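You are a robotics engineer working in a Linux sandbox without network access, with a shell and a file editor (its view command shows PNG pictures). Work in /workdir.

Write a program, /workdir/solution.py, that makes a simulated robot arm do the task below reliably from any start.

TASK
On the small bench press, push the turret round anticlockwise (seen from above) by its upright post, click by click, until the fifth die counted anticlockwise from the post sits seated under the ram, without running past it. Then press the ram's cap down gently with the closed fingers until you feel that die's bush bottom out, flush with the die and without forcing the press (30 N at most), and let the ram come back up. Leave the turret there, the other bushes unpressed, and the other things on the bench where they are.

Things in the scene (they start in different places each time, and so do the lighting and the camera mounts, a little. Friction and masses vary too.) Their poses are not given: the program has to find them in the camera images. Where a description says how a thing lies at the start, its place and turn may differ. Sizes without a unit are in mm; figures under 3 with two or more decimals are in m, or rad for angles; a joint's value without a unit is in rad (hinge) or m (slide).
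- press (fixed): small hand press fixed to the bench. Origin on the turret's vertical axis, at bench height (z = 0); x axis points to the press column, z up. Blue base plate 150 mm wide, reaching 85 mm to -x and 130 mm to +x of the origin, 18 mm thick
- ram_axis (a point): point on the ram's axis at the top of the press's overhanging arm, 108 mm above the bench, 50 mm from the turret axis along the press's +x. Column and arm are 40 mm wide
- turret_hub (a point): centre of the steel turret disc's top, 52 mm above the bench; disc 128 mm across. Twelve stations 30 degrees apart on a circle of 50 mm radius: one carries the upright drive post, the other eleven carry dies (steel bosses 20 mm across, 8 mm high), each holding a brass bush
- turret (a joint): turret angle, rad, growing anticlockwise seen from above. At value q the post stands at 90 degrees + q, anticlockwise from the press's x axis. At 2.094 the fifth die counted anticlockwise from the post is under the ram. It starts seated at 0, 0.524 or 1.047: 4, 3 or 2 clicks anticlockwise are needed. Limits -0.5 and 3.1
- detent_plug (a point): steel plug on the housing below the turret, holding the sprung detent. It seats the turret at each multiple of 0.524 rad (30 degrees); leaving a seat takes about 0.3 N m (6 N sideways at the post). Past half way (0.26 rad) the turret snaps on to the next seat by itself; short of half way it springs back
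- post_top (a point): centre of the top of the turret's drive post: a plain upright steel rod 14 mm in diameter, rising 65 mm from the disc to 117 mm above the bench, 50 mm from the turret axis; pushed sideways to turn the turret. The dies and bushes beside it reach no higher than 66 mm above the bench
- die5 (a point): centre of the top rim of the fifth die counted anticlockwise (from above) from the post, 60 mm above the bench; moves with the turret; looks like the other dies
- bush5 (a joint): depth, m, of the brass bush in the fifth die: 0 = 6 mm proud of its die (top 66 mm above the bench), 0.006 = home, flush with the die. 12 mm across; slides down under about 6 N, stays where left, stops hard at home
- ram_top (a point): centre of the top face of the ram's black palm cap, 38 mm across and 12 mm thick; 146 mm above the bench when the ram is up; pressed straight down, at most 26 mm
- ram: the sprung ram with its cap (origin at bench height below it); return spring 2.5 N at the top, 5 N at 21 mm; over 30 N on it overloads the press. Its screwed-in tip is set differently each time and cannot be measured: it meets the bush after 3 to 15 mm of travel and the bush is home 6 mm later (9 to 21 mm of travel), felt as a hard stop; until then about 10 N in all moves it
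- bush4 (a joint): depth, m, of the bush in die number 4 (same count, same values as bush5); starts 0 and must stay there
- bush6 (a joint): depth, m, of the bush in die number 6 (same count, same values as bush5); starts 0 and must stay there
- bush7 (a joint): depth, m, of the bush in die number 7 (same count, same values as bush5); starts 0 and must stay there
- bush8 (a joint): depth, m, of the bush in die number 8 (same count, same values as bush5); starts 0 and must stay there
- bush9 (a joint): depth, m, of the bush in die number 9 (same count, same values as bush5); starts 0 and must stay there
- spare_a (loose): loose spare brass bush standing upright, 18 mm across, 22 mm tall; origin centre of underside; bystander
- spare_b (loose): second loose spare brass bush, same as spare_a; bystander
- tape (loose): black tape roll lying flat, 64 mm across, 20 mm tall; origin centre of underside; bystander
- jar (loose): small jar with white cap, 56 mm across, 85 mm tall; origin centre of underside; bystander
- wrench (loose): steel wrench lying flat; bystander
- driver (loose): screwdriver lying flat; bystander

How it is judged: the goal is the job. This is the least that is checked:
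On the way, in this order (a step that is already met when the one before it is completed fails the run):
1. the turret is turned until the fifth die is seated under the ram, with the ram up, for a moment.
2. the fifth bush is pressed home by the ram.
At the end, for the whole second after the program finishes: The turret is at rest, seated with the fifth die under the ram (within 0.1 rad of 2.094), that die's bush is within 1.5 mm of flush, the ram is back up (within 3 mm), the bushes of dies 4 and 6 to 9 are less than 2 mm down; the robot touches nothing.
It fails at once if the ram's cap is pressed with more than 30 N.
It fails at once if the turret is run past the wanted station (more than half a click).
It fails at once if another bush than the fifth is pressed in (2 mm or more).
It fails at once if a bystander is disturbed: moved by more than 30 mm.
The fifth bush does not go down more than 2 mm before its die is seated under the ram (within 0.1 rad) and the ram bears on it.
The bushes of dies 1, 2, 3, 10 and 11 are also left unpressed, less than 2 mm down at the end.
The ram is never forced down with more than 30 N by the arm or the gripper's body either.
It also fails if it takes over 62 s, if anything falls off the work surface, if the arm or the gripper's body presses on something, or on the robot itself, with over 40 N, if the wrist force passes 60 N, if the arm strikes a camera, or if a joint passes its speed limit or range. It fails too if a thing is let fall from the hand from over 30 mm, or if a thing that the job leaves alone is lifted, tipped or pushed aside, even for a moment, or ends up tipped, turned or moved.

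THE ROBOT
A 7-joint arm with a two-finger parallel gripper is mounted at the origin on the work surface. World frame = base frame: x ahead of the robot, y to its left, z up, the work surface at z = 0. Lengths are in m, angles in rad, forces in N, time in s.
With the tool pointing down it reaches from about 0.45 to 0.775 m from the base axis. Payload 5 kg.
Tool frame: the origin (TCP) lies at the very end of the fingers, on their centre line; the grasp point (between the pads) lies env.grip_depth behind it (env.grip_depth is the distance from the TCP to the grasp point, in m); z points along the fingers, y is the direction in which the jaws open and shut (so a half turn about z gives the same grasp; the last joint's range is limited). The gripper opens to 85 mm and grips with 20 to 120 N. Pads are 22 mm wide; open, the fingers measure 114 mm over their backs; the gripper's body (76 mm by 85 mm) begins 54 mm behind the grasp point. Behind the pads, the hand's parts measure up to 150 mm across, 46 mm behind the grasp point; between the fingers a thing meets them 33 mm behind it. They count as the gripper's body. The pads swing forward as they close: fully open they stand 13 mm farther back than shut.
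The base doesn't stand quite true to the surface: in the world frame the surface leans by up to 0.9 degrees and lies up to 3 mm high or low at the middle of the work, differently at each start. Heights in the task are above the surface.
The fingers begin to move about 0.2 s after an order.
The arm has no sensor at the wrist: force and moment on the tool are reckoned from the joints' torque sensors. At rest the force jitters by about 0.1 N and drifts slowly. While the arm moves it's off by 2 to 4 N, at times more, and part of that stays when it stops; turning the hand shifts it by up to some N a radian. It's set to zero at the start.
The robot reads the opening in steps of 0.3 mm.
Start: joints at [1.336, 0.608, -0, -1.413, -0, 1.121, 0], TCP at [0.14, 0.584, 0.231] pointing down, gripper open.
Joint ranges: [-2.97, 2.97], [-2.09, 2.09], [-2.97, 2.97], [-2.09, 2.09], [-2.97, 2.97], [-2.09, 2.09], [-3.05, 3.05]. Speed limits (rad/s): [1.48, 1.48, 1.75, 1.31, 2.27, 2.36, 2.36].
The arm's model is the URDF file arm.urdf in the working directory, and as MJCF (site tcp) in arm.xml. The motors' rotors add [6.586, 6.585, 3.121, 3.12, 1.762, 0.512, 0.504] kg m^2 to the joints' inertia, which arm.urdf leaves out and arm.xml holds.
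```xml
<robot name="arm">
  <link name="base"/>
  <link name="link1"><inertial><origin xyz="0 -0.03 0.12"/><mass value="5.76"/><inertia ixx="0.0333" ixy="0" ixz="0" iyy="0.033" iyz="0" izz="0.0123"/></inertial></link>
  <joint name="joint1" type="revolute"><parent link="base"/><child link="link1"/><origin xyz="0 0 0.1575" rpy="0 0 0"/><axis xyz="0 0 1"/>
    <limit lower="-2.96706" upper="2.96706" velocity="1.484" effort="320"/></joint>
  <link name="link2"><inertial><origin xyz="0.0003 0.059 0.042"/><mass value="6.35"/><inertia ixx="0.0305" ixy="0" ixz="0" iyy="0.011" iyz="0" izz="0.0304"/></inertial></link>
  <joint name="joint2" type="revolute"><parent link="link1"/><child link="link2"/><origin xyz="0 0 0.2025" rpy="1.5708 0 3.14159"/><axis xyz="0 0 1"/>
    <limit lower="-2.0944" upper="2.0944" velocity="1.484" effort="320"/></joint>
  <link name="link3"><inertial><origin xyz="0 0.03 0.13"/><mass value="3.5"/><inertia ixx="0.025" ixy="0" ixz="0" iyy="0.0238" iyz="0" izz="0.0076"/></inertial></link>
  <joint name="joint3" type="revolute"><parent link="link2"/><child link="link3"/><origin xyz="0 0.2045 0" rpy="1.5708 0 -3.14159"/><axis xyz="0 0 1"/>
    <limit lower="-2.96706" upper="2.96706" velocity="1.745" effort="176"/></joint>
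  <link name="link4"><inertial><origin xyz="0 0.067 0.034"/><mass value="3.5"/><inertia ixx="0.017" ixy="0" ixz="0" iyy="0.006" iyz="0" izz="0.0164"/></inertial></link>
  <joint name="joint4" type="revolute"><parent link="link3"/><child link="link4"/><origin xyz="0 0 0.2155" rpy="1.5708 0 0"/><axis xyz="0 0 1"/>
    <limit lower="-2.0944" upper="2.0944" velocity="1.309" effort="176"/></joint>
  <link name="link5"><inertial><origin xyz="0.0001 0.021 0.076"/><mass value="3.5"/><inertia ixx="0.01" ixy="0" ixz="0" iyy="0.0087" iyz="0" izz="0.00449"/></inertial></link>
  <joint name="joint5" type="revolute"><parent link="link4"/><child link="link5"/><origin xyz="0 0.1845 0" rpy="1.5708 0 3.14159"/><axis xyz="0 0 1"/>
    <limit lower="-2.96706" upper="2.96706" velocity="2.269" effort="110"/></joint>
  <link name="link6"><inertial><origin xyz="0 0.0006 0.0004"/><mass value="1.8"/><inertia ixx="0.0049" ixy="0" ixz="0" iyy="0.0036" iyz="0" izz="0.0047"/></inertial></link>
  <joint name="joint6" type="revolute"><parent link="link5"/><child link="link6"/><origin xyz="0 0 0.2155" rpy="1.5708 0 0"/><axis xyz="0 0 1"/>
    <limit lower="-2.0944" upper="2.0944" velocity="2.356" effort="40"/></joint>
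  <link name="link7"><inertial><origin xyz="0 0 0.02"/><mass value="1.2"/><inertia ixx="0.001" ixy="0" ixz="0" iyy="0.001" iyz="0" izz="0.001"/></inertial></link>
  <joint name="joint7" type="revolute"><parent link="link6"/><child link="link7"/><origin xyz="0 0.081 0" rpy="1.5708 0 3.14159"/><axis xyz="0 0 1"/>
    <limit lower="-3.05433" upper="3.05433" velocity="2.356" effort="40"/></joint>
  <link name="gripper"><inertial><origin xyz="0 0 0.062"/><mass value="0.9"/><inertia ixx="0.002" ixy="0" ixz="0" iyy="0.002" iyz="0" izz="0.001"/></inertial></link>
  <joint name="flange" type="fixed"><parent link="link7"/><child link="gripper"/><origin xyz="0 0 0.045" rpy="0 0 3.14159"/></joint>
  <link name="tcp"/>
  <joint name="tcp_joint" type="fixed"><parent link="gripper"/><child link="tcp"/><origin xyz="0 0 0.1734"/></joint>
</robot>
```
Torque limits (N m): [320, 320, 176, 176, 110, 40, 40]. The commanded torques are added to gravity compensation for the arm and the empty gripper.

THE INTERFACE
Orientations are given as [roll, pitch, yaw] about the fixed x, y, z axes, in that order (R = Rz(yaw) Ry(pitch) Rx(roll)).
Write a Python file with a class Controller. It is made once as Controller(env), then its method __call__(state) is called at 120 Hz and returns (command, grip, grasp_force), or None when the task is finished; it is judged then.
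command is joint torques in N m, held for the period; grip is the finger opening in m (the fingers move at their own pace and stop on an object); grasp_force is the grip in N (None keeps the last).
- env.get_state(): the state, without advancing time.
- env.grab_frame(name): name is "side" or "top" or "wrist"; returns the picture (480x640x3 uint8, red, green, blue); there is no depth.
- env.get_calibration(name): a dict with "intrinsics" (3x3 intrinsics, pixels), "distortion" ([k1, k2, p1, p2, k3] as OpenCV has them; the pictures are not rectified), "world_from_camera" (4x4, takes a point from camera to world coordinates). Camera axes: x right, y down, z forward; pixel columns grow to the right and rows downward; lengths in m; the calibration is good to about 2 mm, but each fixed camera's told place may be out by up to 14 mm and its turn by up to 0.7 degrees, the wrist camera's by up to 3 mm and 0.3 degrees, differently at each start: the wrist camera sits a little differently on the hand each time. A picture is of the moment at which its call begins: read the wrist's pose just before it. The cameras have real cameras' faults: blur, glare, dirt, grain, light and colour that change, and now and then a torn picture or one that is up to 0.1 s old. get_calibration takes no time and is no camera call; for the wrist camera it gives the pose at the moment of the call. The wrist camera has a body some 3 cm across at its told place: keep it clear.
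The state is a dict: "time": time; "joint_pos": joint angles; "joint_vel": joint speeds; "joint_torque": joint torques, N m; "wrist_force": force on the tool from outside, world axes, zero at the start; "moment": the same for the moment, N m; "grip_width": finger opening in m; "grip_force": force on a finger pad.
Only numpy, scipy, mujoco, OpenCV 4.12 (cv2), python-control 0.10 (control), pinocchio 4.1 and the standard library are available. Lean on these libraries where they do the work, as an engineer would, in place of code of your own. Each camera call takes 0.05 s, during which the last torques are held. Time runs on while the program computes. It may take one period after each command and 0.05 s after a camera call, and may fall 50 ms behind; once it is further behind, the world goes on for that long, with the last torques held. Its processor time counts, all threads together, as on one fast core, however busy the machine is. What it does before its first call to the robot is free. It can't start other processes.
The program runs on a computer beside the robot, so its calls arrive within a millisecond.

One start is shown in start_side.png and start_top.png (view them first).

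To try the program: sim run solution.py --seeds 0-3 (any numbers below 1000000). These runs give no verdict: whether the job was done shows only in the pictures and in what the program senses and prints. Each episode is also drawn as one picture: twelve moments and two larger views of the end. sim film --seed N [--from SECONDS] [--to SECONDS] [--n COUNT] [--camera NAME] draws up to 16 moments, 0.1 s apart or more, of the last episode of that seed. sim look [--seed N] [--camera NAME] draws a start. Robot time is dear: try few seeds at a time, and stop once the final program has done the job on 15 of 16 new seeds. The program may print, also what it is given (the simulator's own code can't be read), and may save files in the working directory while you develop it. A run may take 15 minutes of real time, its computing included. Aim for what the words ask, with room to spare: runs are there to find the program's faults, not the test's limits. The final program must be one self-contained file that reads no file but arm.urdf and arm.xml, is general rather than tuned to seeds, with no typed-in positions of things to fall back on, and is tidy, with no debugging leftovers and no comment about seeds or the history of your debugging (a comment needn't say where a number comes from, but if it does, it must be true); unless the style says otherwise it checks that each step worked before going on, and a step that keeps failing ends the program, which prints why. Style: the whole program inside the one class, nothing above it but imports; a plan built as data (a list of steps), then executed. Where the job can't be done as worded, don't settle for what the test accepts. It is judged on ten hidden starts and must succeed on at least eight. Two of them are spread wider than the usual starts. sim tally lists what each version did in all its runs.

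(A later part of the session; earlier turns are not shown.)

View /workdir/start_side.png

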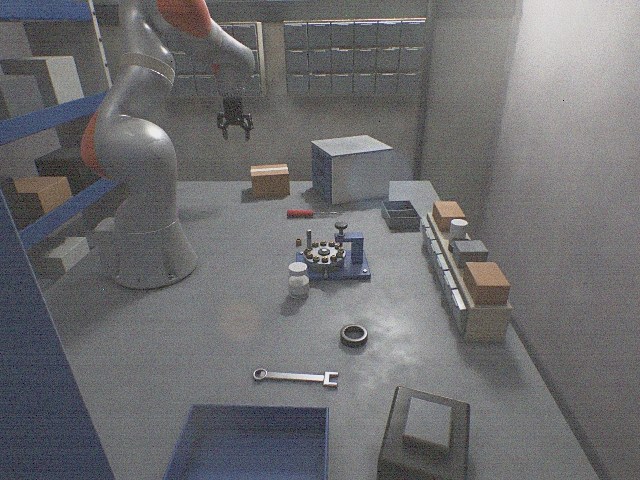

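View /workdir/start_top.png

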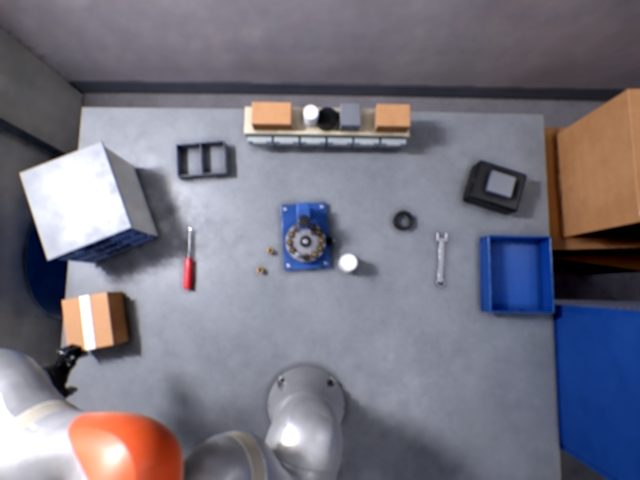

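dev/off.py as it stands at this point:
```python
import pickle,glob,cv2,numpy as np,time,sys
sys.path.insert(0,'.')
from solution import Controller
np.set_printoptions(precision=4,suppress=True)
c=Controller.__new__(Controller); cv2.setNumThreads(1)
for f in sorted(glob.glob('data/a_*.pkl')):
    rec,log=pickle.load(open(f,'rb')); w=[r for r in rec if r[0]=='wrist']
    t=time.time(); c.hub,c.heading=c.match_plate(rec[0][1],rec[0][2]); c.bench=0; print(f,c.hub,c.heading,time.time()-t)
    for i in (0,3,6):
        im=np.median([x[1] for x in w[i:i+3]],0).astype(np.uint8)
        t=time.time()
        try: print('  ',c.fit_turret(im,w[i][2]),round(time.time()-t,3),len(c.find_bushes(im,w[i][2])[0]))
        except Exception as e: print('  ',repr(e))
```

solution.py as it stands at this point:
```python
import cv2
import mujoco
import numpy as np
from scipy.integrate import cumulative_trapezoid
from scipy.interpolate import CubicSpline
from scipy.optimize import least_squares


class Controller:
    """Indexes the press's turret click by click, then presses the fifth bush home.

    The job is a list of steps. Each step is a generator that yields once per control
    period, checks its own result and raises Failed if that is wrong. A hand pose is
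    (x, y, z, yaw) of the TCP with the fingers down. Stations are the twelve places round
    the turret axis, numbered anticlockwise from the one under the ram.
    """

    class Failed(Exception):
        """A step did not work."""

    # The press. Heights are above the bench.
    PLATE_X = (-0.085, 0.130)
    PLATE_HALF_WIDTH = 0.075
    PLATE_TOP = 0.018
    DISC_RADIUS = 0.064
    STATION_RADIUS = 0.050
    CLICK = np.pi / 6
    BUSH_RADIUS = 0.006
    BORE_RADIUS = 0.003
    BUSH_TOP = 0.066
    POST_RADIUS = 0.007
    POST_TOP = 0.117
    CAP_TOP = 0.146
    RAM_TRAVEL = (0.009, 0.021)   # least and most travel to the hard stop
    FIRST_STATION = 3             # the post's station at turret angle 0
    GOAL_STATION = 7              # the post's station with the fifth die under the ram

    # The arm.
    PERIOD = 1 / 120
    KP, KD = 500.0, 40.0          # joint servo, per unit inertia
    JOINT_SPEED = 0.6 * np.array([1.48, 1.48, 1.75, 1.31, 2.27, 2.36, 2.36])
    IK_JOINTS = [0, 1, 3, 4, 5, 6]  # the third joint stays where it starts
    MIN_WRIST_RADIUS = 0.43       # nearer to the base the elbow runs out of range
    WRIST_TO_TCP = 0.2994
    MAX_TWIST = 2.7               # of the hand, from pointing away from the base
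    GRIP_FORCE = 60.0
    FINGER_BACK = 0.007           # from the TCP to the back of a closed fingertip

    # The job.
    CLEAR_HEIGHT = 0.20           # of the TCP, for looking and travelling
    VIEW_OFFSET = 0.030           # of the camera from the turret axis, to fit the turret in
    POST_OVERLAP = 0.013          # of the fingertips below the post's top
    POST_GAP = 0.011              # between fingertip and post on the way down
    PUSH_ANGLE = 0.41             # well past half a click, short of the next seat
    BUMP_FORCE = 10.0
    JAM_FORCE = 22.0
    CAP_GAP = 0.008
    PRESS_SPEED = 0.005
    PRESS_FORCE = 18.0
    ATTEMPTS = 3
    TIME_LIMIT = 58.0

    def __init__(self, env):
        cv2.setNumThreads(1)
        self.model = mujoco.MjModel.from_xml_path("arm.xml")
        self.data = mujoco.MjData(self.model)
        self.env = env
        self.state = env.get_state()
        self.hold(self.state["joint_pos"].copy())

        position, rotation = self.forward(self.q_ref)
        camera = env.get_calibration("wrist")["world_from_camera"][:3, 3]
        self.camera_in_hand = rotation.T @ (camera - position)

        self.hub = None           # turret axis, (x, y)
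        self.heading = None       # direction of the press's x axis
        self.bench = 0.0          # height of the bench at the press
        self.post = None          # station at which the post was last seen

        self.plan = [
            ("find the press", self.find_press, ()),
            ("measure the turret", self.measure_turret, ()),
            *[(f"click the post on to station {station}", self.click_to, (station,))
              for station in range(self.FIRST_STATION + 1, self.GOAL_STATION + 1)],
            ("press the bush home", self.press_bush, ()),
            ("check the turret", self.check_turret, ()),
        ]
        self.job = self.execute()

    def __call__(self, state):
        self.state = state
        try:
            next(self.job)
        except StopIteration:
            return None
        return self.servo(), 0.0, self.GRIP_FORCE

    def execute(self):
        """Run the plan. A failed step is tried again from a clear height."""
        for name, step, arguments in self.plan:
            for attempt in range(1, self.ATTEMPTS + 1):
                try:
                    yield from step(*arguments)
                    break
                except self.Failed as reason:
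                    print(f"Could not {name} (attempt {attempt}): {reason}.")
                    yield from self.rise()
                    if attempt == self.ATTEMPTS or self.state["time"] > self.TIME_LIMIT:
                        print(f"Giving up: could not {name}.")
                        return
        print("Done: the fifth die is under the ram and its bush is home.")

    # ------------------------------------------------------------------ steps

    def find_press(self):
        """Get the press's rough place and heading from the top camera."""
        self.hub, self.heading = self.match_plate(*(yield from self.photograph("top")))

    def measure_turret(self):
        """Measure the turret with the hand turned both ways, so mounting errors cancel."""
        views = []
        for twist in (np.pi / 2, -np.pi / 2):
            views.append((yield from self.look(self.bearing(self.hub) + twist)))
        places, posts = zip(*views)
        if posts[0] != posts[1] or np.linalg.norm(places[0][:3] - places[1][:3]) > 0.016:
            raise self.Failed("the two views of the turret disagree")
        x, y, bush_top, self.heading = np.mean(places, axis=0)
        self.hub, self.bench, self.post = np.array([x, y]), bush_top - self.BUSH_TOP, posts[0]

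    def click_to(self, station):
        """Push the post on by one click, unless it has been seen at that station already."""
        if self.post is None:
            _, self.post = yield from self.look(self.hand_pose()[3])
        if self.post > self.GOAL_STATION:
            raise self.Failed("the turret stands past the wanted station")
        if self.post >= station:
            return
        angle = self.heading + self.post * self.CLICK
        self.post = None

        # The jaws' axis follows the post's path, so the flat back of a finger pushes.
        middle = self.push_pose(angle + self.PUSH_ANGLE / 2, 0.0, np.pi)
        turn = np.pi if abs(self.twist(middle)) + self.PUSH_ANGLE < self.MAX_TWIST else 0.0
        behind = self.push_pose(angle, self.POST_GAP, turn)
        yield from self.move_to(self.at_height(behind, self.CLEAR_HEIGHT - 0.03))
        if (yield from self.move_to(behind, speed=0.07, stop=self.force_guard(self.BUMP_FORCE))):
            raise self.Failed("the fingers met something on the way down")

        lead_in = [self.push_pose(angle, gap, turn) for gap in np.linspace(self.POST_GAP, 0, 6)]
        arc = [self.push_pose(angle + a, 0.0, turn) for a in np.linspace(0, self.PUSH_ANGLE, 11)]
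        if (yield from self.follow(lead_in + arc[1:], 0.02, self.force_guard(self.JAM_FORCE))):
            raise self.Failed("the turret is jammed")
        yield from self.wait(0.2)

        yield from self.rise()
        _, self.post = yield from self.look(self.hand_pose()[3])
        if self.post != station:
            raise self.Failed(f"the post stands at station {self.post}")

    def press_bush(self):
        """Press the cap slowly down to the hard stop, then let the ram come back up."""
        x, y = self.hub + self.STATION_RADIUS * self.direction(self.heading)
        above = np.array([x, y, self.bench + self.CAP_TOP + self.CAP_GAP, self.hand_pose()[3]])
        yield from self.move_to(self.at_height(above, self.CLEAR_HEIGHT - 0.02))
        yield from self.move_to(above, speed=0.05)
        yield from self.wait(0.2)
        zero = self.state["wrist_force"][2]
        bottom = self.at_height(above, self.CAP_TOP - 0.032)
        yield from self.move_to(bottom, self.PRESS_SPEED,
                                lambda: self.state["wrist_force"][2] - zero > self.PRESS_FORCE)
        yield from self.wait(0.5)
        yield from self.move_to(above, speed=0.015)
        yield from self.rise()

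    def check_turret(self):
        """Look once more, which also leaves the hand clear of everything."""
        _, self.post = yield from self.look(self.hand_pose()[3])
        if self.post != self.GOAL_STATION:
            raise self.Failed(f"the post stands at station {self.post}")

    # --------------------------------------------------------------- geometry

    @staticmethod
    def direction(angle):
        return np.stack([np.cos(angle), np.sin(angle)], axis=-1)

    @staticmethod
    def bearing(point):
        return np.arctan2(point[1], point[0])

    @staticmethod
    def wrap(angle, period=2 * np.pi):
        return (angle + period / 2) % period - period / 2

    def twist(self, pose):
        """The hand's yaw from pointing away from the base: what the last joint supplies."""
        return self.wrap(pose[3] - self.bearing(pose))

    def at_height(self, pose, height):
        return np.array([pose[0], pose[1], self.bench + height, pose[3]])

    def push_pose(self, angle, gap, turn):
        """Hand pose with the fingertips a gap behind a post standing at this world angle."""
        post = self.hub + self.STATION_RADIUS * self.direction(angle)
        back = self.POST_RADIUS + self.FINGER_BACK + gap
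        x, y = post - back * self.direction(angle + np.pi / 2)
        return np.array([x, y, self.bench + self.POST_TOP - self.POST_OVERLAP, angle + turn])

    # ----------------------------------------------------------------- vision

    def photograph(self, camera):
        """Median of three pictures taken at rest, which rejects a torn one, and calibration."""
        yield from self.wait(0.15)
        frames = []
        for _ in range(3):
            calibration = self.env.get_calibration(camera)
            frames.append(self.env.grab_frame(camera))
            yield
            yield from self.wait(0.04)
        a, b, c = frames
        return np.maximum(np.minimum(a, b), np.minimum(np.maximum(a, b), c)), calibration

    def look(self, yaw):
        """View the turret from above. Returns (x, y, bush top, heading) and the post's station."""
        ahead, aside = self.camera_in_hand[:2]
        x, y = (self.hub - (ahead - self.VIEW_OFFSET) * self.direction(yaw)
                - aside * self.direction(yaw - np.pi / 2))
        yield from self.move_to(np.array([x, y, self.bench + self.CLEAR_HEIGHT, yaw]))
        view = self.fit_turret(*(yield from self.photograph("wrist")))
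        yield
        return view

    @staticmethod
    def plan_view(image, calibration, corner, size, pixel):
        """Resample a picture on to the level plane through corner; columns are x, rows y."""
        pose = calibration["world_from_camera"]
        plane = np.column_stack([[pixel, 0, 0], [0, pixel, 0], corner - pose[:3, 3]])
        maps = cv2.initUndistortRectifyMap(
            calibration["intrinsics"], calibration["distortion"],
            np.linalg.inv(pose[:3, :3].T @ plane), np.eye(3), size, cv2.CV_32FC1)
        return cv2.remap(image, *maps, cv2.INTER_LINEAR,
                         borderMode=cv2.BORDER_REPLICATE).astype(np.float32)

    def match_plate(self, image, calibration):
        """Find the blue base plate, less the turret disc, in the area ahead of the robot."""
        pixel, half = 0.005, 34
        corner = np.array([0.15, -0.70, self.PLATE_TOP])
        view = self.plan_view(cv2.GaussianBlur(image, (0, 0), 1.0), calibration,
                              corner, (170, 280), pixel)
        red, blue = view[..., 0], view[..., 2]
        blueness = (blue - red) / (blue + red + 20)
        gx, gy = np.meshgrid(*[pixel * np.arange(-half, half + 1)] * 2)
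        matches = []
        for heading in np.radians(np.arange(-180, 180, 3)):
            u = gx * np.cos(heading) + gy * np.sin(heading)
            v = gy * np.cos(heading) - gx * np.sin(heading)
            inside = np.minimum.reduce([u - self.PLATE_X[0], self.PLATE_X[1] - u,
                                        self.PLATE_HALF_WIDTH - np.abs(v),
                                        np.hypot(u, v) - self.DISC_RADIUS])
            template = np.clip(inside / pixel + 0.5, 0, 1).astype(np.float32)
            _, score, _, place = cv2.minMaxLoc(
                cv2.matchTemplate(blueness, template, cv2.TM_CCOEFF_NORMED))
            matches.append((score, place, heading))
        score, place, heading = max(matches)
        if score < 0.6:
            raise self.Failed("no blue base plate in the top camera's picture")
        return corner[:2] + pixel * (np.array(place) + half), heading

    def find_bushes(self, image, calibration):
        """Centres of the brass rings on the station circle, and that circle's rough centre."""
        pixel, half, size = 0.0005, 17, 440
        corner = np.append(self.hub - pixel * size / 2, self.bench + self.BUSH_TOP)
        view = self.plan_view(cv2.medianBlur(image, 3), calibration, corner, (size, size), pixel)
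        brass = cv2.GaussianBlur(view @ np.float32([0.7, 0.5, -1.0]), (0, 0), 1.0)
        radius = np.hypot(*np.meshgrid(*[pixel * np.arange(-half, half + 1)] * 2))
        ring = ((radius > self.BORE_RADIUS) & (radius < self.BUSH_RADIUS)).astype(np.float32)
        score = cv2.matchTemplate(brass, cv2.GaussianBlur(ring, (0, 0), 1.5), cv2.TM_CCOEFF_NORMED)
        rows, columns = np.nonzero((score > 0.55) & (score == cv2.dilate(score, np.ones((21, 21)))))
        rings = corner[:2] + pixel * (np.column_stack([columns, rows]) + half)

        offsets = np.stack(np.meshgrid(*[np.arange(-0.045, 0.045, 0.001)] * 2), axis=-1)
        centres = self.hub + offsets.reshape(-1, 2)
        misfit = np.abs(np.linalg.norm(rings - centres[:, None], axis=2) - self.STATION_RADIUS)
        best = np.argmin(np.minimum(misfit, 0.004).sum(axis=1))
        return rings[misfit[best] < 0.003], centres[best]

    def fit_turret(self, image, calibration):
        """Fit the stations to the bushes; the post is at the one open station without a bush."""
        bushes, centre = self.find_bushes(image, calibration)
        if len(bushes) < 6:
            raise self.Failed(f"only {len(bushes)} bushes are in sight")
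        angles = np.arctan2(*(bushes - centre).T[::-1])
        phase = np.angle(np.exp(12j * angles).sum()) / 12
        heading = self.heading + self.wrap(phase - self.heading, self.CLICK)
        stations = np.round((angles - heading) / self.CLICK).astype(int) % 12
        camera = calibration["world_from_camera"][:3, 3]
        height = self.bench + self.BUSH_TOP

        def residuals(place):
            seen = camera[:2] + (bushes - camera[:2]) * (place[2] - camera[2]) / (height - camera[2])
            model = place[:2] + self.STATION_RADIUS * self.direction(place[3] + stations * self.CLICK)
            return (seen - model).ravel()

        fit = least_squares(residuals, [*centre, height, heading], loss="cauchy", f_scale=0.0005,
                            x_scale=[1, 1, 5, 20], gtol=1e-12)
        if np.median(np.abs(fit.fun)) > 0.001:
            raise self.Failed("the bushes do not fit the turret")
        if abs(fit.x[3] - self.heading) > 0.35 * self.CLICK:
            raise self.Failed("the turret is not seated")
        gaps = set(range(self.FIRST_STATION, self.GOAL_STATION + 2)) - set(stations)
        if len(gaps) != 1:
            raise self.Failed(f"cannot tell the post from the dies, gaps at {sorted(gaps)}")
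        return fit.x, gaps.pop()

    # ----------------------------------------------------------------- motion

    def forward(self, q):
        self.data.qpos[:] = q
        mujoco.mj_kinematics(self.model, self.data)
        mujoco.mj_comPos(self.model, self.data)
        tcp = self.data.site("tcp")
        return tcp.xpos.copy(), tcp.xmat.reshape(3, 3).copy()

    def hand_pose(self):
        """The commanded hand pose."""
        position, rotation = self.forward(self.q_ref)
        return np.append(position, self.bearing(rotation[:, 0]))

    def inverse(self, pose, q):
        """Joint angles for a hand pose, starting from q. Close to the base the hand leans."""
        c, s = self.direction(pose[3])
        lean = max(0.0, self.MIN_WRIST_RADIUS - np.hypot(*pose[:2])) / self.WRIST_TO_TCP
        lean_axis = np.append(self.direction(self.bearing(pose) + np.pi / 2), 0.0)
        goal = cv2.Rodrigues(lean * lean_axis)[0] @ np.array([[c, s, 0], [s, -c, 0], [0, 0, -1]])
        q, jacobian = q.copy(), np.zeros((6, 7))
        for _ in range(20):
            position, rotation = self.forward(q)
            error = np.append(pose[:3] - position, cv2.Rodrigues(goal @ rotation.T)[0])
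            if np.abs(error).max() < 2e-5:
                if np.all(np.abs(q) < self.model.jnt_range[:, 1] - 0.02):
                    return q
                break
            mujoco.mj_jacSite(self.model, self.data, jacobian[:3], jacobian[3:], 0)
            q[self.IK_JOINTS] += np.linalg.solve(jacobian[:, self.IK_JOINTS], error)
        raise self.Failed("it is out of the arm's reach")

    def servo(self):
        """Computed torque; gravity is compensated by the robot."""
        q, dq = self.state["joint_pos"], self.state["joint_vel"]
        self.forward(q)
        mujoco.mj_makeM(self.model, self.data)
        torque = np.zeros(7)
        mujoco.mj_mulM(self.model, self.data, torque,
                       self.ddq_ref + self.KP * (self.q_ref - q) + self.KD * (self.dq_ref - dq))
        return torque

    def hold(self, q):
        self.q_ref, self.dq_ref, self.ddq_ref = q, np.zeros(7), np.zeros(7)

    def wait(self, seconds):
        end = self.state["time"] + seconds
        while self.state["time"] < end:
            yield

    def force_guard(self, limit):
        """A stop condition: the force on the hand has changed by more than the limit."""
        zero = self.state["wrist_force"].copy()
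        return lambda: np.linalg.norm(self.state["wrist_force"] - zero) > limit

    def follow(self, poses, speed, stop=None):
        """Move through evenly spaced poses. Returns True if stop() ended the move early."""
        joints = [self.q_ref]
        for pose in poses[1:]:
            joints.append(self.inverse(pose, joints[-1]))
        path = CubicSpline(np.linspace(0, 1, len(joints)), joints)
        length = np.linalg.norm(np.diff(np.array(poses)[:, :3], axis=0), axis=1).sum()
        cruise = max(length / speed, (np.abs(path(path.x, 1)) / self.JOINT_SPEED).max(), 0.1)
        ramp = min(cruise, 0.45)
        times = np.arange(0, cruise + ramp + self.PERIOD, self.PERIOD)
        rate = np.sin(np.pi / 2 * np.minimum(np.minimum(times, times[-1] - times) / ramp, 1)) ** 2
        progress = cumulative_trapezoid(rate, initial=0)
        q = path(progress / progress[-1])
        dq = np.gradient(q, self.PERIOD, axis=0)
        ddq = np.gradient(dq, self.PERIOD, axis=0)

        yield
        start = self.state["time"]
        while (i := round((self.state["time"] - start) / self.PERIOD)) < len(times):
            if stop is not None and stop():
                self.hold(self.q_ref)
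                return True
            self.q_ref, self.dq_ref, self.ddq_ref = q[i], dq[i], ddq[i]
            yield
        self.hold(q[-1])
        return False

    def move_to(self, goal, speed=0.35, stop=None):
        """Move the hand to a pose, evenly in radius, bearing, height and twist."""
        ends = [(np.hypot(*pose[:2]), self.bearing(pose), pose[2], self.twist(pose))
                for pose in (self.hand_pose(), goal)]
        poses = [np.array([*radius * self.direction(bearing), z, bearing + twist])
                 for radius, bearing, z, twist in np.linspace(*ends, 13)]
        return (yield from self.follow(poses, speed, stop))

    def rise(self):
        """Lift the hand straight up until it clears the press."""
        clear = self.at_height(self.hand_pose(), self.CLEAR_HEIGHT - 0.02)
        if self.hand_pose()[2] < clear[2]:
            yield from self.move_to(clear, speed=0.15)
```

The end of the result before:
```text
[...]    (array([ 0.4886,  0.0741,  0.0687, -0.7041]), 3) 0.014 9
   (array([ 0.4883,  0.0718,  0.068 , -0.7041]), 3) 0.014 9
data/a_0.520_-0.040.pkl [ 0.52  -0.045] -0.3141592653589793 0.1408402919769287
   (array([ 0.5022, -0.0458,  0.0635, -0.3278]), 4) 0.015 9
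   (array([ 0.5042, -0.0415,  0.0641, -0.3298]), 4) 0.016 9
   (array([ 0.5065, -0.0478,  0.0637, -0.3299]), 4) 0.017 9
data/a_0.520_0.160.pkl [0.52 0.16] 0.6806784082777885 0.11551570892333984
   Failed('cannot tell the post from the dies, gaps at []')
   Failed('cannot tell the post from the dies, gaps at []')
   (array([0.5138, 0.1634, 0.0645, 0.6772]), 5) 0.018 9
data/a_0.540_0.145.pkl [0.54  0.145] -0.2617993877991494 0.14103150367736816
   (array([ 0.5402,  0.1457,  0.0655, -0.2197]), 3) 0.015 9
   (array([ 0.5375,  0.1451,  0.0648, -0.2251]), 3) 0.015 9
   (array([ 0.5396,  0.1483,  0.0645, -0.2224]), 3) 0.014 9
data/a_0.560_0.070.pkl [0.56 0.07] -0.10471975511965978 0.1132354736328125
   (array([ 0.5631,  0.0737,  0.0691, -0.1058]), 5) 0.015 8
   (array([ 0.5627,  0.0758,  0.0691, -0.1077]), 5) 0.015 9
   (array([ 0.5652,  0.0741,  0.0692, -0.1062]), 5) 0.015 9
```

```bash
cd /workdir; cat > dev/sc.py <<'E'
import pickle,glob,cv2,numpy as np,time,sys
sys.path.insert(0,'.')
from solution import Controller
np.set_printoptions(precision=2,suppress=True,linewidth=200)
c=Controller.__new__(Controller); cv2.setNumThreads(1)
out=[]
for f in sorted(glob.glob('data/a_*.pkl')):
    rec,log=pickle.load(open(f,'rb')); w=[r for r in rec if r[0]=='wrist']
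    c.hub,c.heading=c.match_plate(rec[0][1],rec[0][2]); c.bench=0; col=[]
    for i in (0,3,6):
        im=np.median([x[1] for x in w[i:i+3]],0).astype(np.uint8)
        pixel, half, size = 0.0005, 17, 340
        corner = np.append(c.hub - pixel * size / 2, .066)
        view = c.plan_view(cv2.medianBlur(im, 3), w[i][2], corner, (size, size), pixel)
        grey=np.median(view[110:230,110:230].reshape(-1,3),0); v=view/grey*grey.mean()
        brass = cv2.GaussianBlur(v @ np.float32([0.6, 0.4, -1.0]), (0, 0), 1.0)
        radius = np.hypot(*np.meshgrid(*[pixel * np.arange(-half, half + 1)] * 2))
        ring = cv2.GaussianBlur(((radius > .003) & (radius < .006)).astype(np.float32),(0,0),1.5)
        score = cv2.matchTemplate(brass, ring, cv2.TM_CCOEFF_NORMED)
        amp = cv2.matchTemplate(brass, ring, cv2.TM_CCOEFF)/(ring.var()*ring.size)
        m=(score > 0.4) & (score == cv2.dilate(score, np.ones((21, 21)))); o=np.argsort(-score[m])[:14]
        print(score[m][o],amp[m][o].astype(int))
        col.append(np.clip(brass*1.5+90,0,255))
    out.append(np.vstack(col))
cv2.imwrite('m.png',np.hstack(out))
E
python3 dev/sc.py
```

View /workdir/m.png

```text
[0.98 0.98 0.97 0.97 0.96 0.93 0.93 0.92 0.8  0.67 0.5  0.46 0.45 0.41] [81 82 67 75 80 68 64 77 60 40  4  2  0 19]
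[0.98 0.98 0.98 0.96 0.96 0.95 0.95 0.94 0.83 0.59 0.54 0.48 0.45 0.42] [74 74 67 99 77 64 95 93 67 13  6  0  0  3]
[0.98 0.98 0.98 0.97 0.97 0.97 0.96 0.95 0.78 0.53 0.48 0.46 0.44 0.43] [82 78 81 77 78 80 61 75 55  5  1 33  0  2]
[0.98 0.97 0.97 0.97 0.93 0.93 0.92 0.91 0.88 0.62 0.51 0.47 0.46 0.46] [76 72 68 65 65 75 63 70 61  4 26  1  0  0]
[0.99 0.99 0.98 0.97 0.96 0.96 0.96 0.94 0.87 0.74 0.54 0.5  0.46 0.45] [75 67 71 70 80 79 79 87 65 36  5  1 18  1]
[0.98 0.98 0.98 0.97 0.96 0.96 0.93 0.92 0.92 0.76 0.69 0.6  0.59 0.53] [75 74 69 57 68 65 62 49 62 36 26  2  1  1]
[0.99 0.97 0.97 0.96 0.96 0.95 0.94 0.91 0.86 0.67 0.54 0.5  0.5  0.46] [73 72 77 82 78 79 85 78 66 29  6  4 14 34]
[0.99 0.98 0.98 0.98 0.96 0.96 0.95 0.94 0.92 0.71 0.64 0.62 0.57 0.54] [77 79 82 85 79 85 91 90 71 33 10  9  0 28]
[0.98 0.98 0.97 0.96 0.95 0.94 0.94 0.93 0.88 0.66 0.56 0.55 0.52 0.51] [81 76 70 61 61 72 71 66 65 25  4  2  0  1]
[0.97 0.97 0.96 0.96 0.94 0.94 0.94 0.92 0.76 0.75 0.67 0.54 0.44 0.42] [51 32 52 40 55 50 59 55 55 37 21  1  6  0]
[0.98 0.98 0.97 0.97 0.94 0.94 0.91 0.89 0.85 0.74 0.69 0.57 0.53 0.5 ] [40 30 46 51 52 58 53 50 30 35 23  1  0  0]
[0.98 0.98 0.97 0.97 0.96 0.96 0.94 0.92 0.88 0.66 0.66 0.48 0.47 0.45] [55 53 53 54 51 40 45 32 50 34 23 14  0  0]
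[0.98 0.98 0.97 0.97 0.95 0.95 0.95 0.94 0.75 0.72 0.63 0.53 0.5  0.5 ] [83 78 67 70 77 92 33 74 64 49 38 36  6  2]
[0.98 0.98 0.97 0.97 0.97 0.96 0.94 0.92 0.88 0.73 0.56 0.56 0.55 0.53] [71 77 85 83 87 72 57 80 62 57  9  6 60  7]
[0.98 0.98 0.97 0.96 0.96 0.95 0.95 0.92 0.87 0.73 0.71 0.51 0.51 0.5 ] [90 76 69 67 60 58 66 67 69 54 39  3 29  1]
[ WARN:0@2.090] global loadsave.cpp:1063 imwrite_ Unsupported depth image for selected encoder is fallbacked to CV_8U.
```

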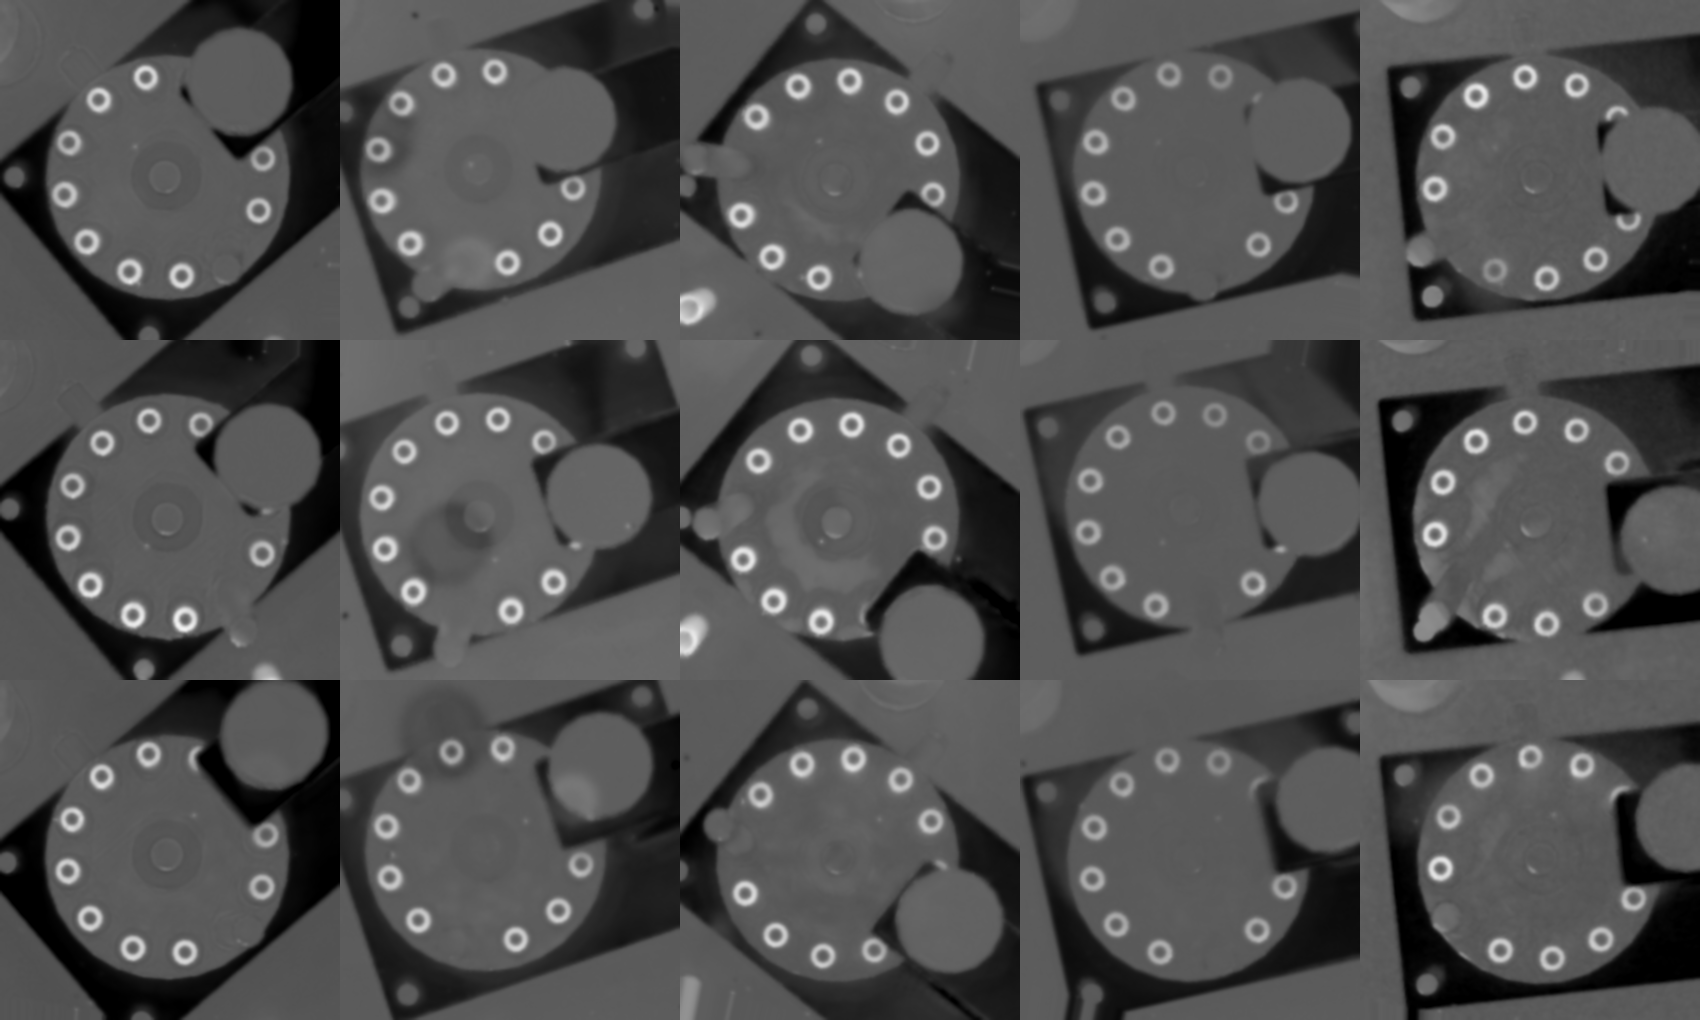

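```bash
cd /workdir; python3 - <<'E'
s=open('solution.py').read()
a=s.index('    def find_bushes'); b=s.index('    # ----------------------------------------------------------------- motion')
s=s[:a]+'''    def find_rings(self, image, calibration):
        """Find brass rings at the height of the bush tops.

        Returns their centres, and a function giving the ring contrast at any (x, y).
        """
        pixel, half, size = 0.0005, 17, 440
        corner = np.append(self.hub - pixel * size / 2, self.bench + self.BUSH_TOP)
        view = self.plan_view(cv2.medianBlur(image, 3), calibration, corner, (size, size), pixel)
        steel = np.median(view[160:-160, 160:-160], axis=(0, 1)) + 1
        brass = cv2.GaussianBlur((view / steel) @ np.float32([0.6, 0.4, -1.0]), (0, 0), 1.0)
        radius = np.hypot(*np.meshgrid(*[pixel * np.arange(-half, half + 1)] * 2))
        ring = (radius > self.BORE_RADIUS) & (radius < self.BUSH_RADIUS)
        ring = cv2.GaussianBlur(ring.astype(np.float32), (0, 0), 1.5)
        score = cv2.matchTemplate(brass, ring, cv2.TM_CCOEFF_NORMED)
        contrast = cv2.dilate(cv2.matchTemplate(brass, ring, cv2.TM_CCOEFF), np.ones((3, 3)))
        rows, columns = np.nonzero((score > 0.72) & (score == cv2.dilate(score, np.ones((21, 21)))))
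        origin = corner[:2] + pixel * half
        return (origin + pixel * np.column_stack([columns, rows]),
                lambda points: map_coordinates(contrast.T, (points - origin).T / pixel, order=1))

    def fit_turret(self, image, calibration):
        """Fit the stations to the bushes; the post is at the one open station without a bush."""
        rings, contrast_at = self.find_rings(image, calibration)
        offsets = np.stack(np.meshgrid(*[np.arange(-0.045, 0.045, 0.001)] * 2), axis=-1)
        centres = self.hub + offsets.reshape(-1, 2)
        misfit = np.abs(np.linalg.norm(rings - centres[:, None], axis=2) - self.STATION_RADIUS)
        best = np.argmin(np.minimum(misfit, 0.004).sum(axis=1))
        centre, bushes = centres[best], rings[misfit[best] < 0.003]
        if len(bushes) < 6:
            raise self.Failed(f"only {len(bushes)} bushes are in sight")

        angles = self.bearing((bushes - centre).T)
        phase = np.angle(np.exp(12j * angles).sum()) / 12
        heading = self.heading + self.wrap(phase - self.heading, self.CLICK)
        stations = np.round((angles - heading) / self.CLICK)
        camera = calibration["world_from_camera"][:3, 3]
        level = self.bench + self.BUSH_TOP

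        def project(place, numbers):
            """Where the bushes at these stations appear in the plan view."""
            x, y, z, angle = place
            points = (x, y) + self.STATION_RADIUS * self.direction(angle + numbers * self.CLICK)
            return camera[:2] + (points - camera[:2]) * (camera[2] - level) / (camera[2] - z)

        fit = least_squares(lambda place: 1000 * (project(place, stations) - bushes).ravel(),
                            [*centre, level, heading], loss="cauchy", f_scale=0.5, x_scale="jac")
        if np.median(np.abs(fit.fun)) > 1.0:
            raise self.Failed("the bushes do not fit the turret")
        if abs(fit.x[3] - self.heading) > 0.35 * self.CLICK:
            raise self.Failed("the turret is not seated")

        candidates = np.arange(self.FIRST_STATION, self.GOAL_STATION + 2)
        contrast = contrast_at(project(fit.x, candidates))
        weakest, runner_up = np.sort(contrast)[:2] / np.median(contrast)
        if weakest > 0.5 * runner_up or runner_up < 0.2:
            raise self.Failed("cannot tell the post from the dies")
        return fit.x, int(candidates[np.argmin(contrast)])

'''+s[b:]
s=s.replace("from scipy.optimize","from scipy.ndimage import map_coordinates\nfrom scipy.optimize")
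a=s.index('        ahead, aside = self.camera_in_hand'); b=s.index('    @staticmethod\n    def plan_view')
s=s[:a]+'''        ahead, aside = self.camera_in_hand[:2]
        for offset in self.VIEW_OFFSETS:
            x, y = (self.hub - (ahead - offset) * self.direction(yaw)
                    - aside * self.direction(yaw - np.pi / 2))
            yield from self.move_to(np.array([x, y, self.bench + self.CLEAR_HEIGHT, yaw]))
            try:
                return self.fit_turret(*(yield from self.photograph("wrist")))
            except self.Failed:
                if offset == self.VIEW_OFFSETS[-1]:
                    raise

'''+s[b:]
s=s.replace("    VIEW_OFFSET = 0.030           # of the camera from the turret axis, to fit the turret in","    VIEW_OFFSETS = (0.030, 0.055)  # camera to turret axis; the second is for a spoilt view")
open('solution.py','w').write(s)
E
sed -i 's/c.find_bushes/c.find_rings/' dev/off.py; python3 dev/off.py
cat > dev/tail.py <<'E'

import pickle
Base=Controller
class Controller(Base):
    def __init__(s,env):
        np.set_printoptions(precision=4,suppress=True); s.log=[]; s.pics=[]; s.marks=[]; super().__init__(env)
    def fit_turret(s,im,cal):
        s.pics.append((im,cal,s.hub.copy(),s.heading,s.bench))
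        try: r=super().fit_turret(im,cal)
        except s.Failed as e: print('  view failed',e); raise
        print(round(s.state['time'],1),r); return r
    def follow(s,poses,speed,stop=None):
        t=s.state['time']; r=yield from super().follow(poses,speed,stop); s.marks.append((t,s.state['time'],speed,r)); return r
    def __call__(s,st):
        r=super().__call__(st)
        s.log.append(np.r_[st['time'],s.forward(st['joint_pos'])[0],s.hand_pose(),st['wrist_force'],st['grip_width']])
        if r is None: pickle.dump((np.array(s.log),s.marks,s.pics,s.hub,s.heading,s.bench),open(f'data/r_{s.hub[0]:.3f}_{s.hub[1]:.3f}.pkl','wb'))
        return r
E
cat solution.py dev/tail.py > dev/d.py; python3 -c "import matplotlib"
```

```text
data/a_0.490_0.070.pkl [0.49 0.07] -0.7330382858376184 0.1266632080078125
   (array([ 0.487 ,  0.0731,  0.068 , -0.7009]), 3) 0.02 11
   (array([ 0.4886,  0.0742,  0.0685, -0.7037]), 3) 0.021 9
   (array([ 0.4883,  0.0718,  0.068 , -0.7041]), 3) 0.017 10
data/a_0.520_-0.040.pkl [ 0.52  -0.045] -0.3141592653589793 0.11397647857666016
   (array([ 0.5022, -0.0458,  0.0635, -0.3278]), 4) 0.017 9
   (array([ 0.5042, -0.0415,  0.0641, -0.3285]), 4) 0.017 11
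   (array([ 0.5065, -0.0478,  0.0632, -0.3291]), 4) 0.018 11
data/a_0.520_0.160.pkl [0.52 0.16] 0.6806784082777885 0.1379249095916748
   (array([0.512 , 0.1644, 0.0653, 0.6743]), 5) 0.021 9
   (array([0.5129, 0.1665, 0.0652, 0.6768]), 5) 0.022 10
   (array([0.5138, 0.1634, 0.0645, 0.6772]), 5) 0.024 10
data/a_0.540_0.145.pkl [0.54  0.145] -0.2617993877991494 0.1470804214477539
   (array([ 0.5402,  0.1456,  0.065 , -0.2208]), 3) 0.019 11
   (array([ 0.5375,  0.1451,  0.0646, -0.2245]), 3) 0.019 10
   (array([ 0.5396,  0.1483,  0.0645, -0.2224]), 3) 0.02 10
data/a_0.560_0.070.pkl [0.56 0.07] -0.10471975511965978 0.1279435157775879
   (array([ 0.5631,  0.0737,  0.0691, -0.1058]), 5) 0.025 10
   (array([ 0.5627,  0.0758,  0.0689, -0.1079]), 5) 0.019 11
   (array([ 0.5652,  0.0741,  0.0694, -0.1052]), 5) 0.02 11
```

```bash
cd /workdir; sim run dev/d.py --seeds 7; cat > dev/plot.py <<'E'
import pickle,glob,sys,os,numpy as np,matplotlib; matplotlib.use('Agg'); import matplotlib.pyplot as P
fs=sorted(glob.glob('data/r_*.pkl'),key=os.path.getmtime)[-int(sys.argv[1]):]
fig,A=P.subplots(len(fs),3,figsize=(20,4*len(fs)),squeeze=False)
for f,a in zip(fs,A):
    L,marks,pics,hub,hd,bench=pickle.load(open(f,'rb')); t=L[:,0]
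    for t0,t1,sp,r in marks:
        if sp==0.02:
            m=(t>=t0)&(t<=t1+.2); X=L[m]; F=X[:,8:11]-X[0,8:11]; d=np.r_[0,np.cumsum(np.linalg.norm(np.diff(X[:,4:6],axis=0),axis=1))]
            a[0].plot(d*1e3,F[:,0]*np.sin(X[:,7])-F[:,1]*np.cos(X[:,7]))
        if sp==0.005:
            m=(t>=t0-.2)&(t<=t1+3.5); X=L[m]; a[1].plot((bench+.146-X[:,3])*1e3,X[:,10]-X[0,10]); a[2].plot(X[:,0],X[:,8:11]-X[0,8:11])
    a[0].set_title(f); [x.grid() for x in a]
P.tight_layout(); P.savefig('m.png',dpi=85)
E
python3 dev/plot.py 1; ls -t pics | head -1
```

View /workdir/m.png

```text
seed 7: ran (43.73 s, 0.09 s of it while the program computed)
  peaks (forces smoothed over 0.04 s; joint_speed as a share of its limit): {'wrist_N': 19.02, 'joint_speed': 0.6}
  printed:
    3.5 (array([ 0.4882,  0.0718,  0.0683, -0.7019]), 3)
    6.8 (array([ 0.4886,  0.0742,  0.0687, -0.7041]), 3)
    13.2 (array([ 0.489 ,  0.0742,  0.0684, -0.7048]), 4)
    18.7 (array([ 0.4884,  0.0741,  0.0686, -0.7051]), 5)
    24.3 (array([ 0.4877,  0.0742,  0.0686, -0.7017]), 6)
    29.8 (array([ 0.4873,  0.0738,  0.0682, -0.7009]), 7)
    42.4 (array([ 0.4873,  0.0738,  0.0685, -0.7011]), 7)
    Done: the fifth die is under the ram and its bush is home.
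seed 7 drawn, picture: /workdir/pics/film_13_7.png
1 run
film_13_7.png
```

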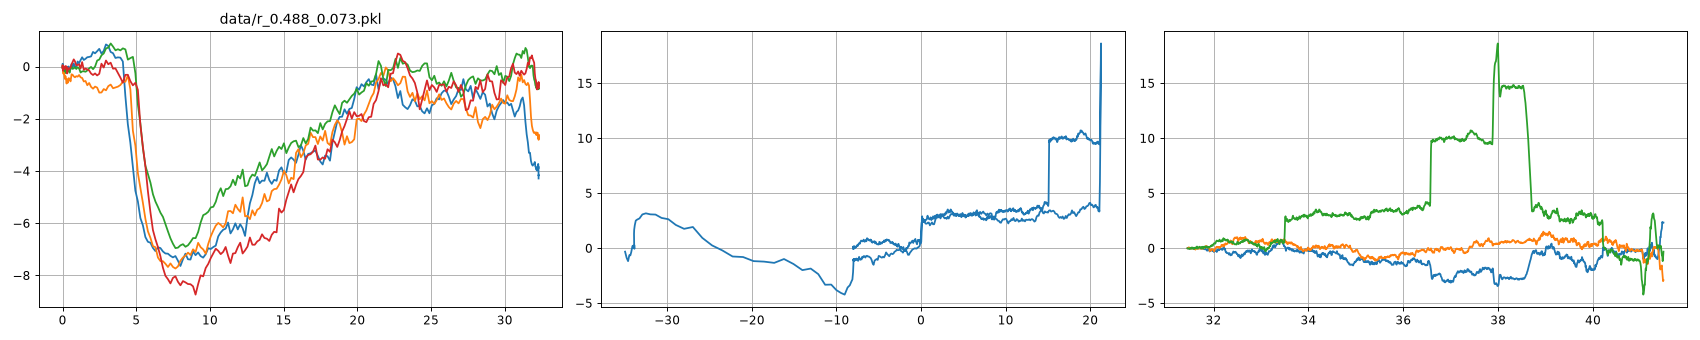

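View /workdir/pics/film_13_7.png

```bash
cd /workdir; sim film --seed 7 --from 8.5 --to 11.5 --n 9 --camera wrist
```

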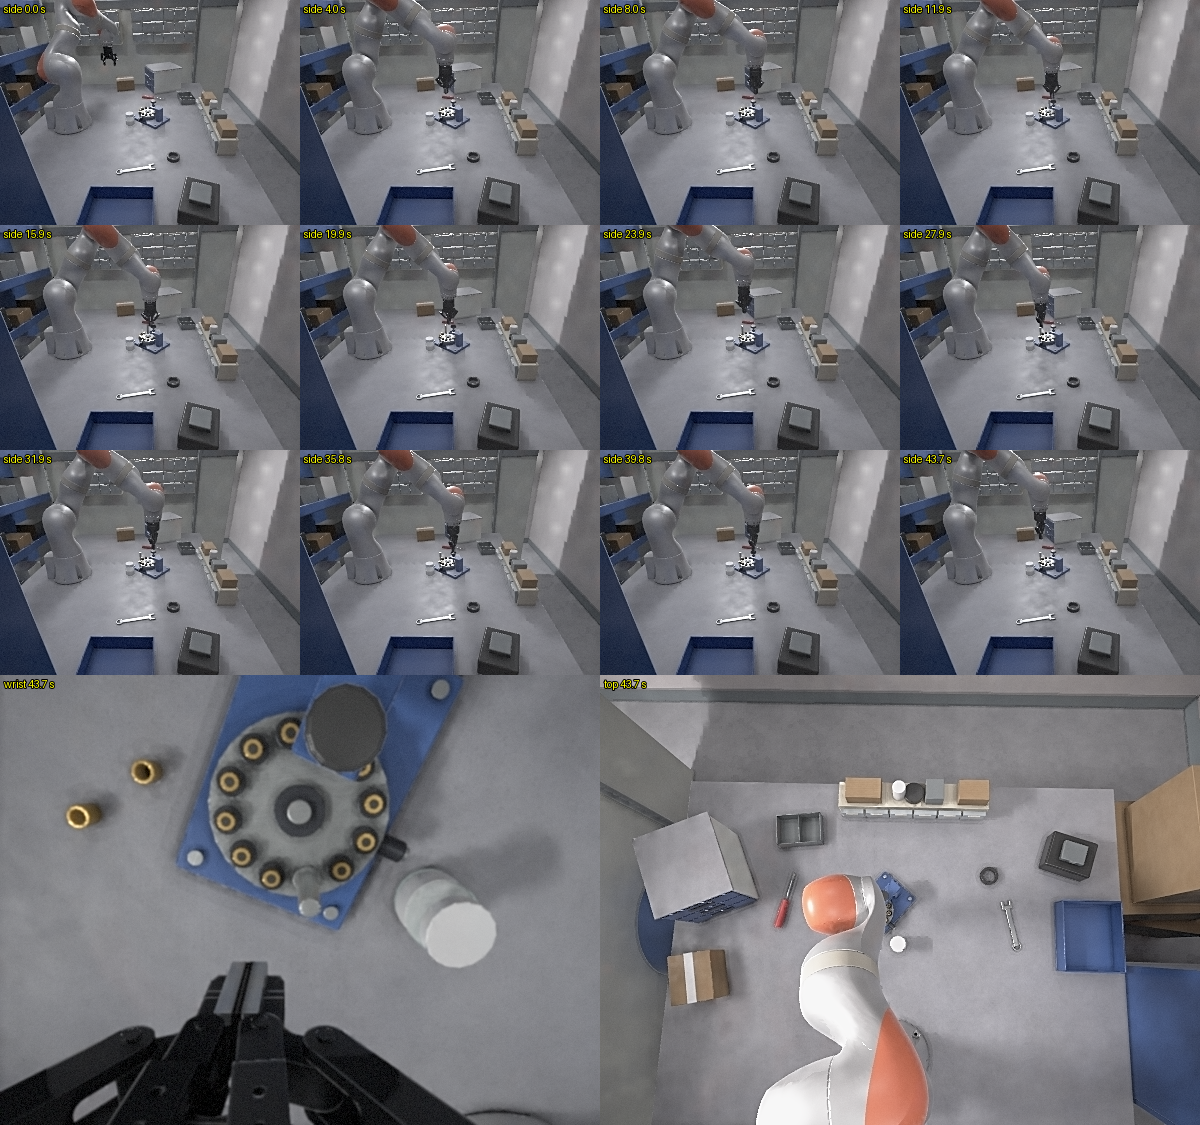

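```text
picture: /workdir/pics/part_0_7.png
```

View /workdir/pics/part_0_7.png

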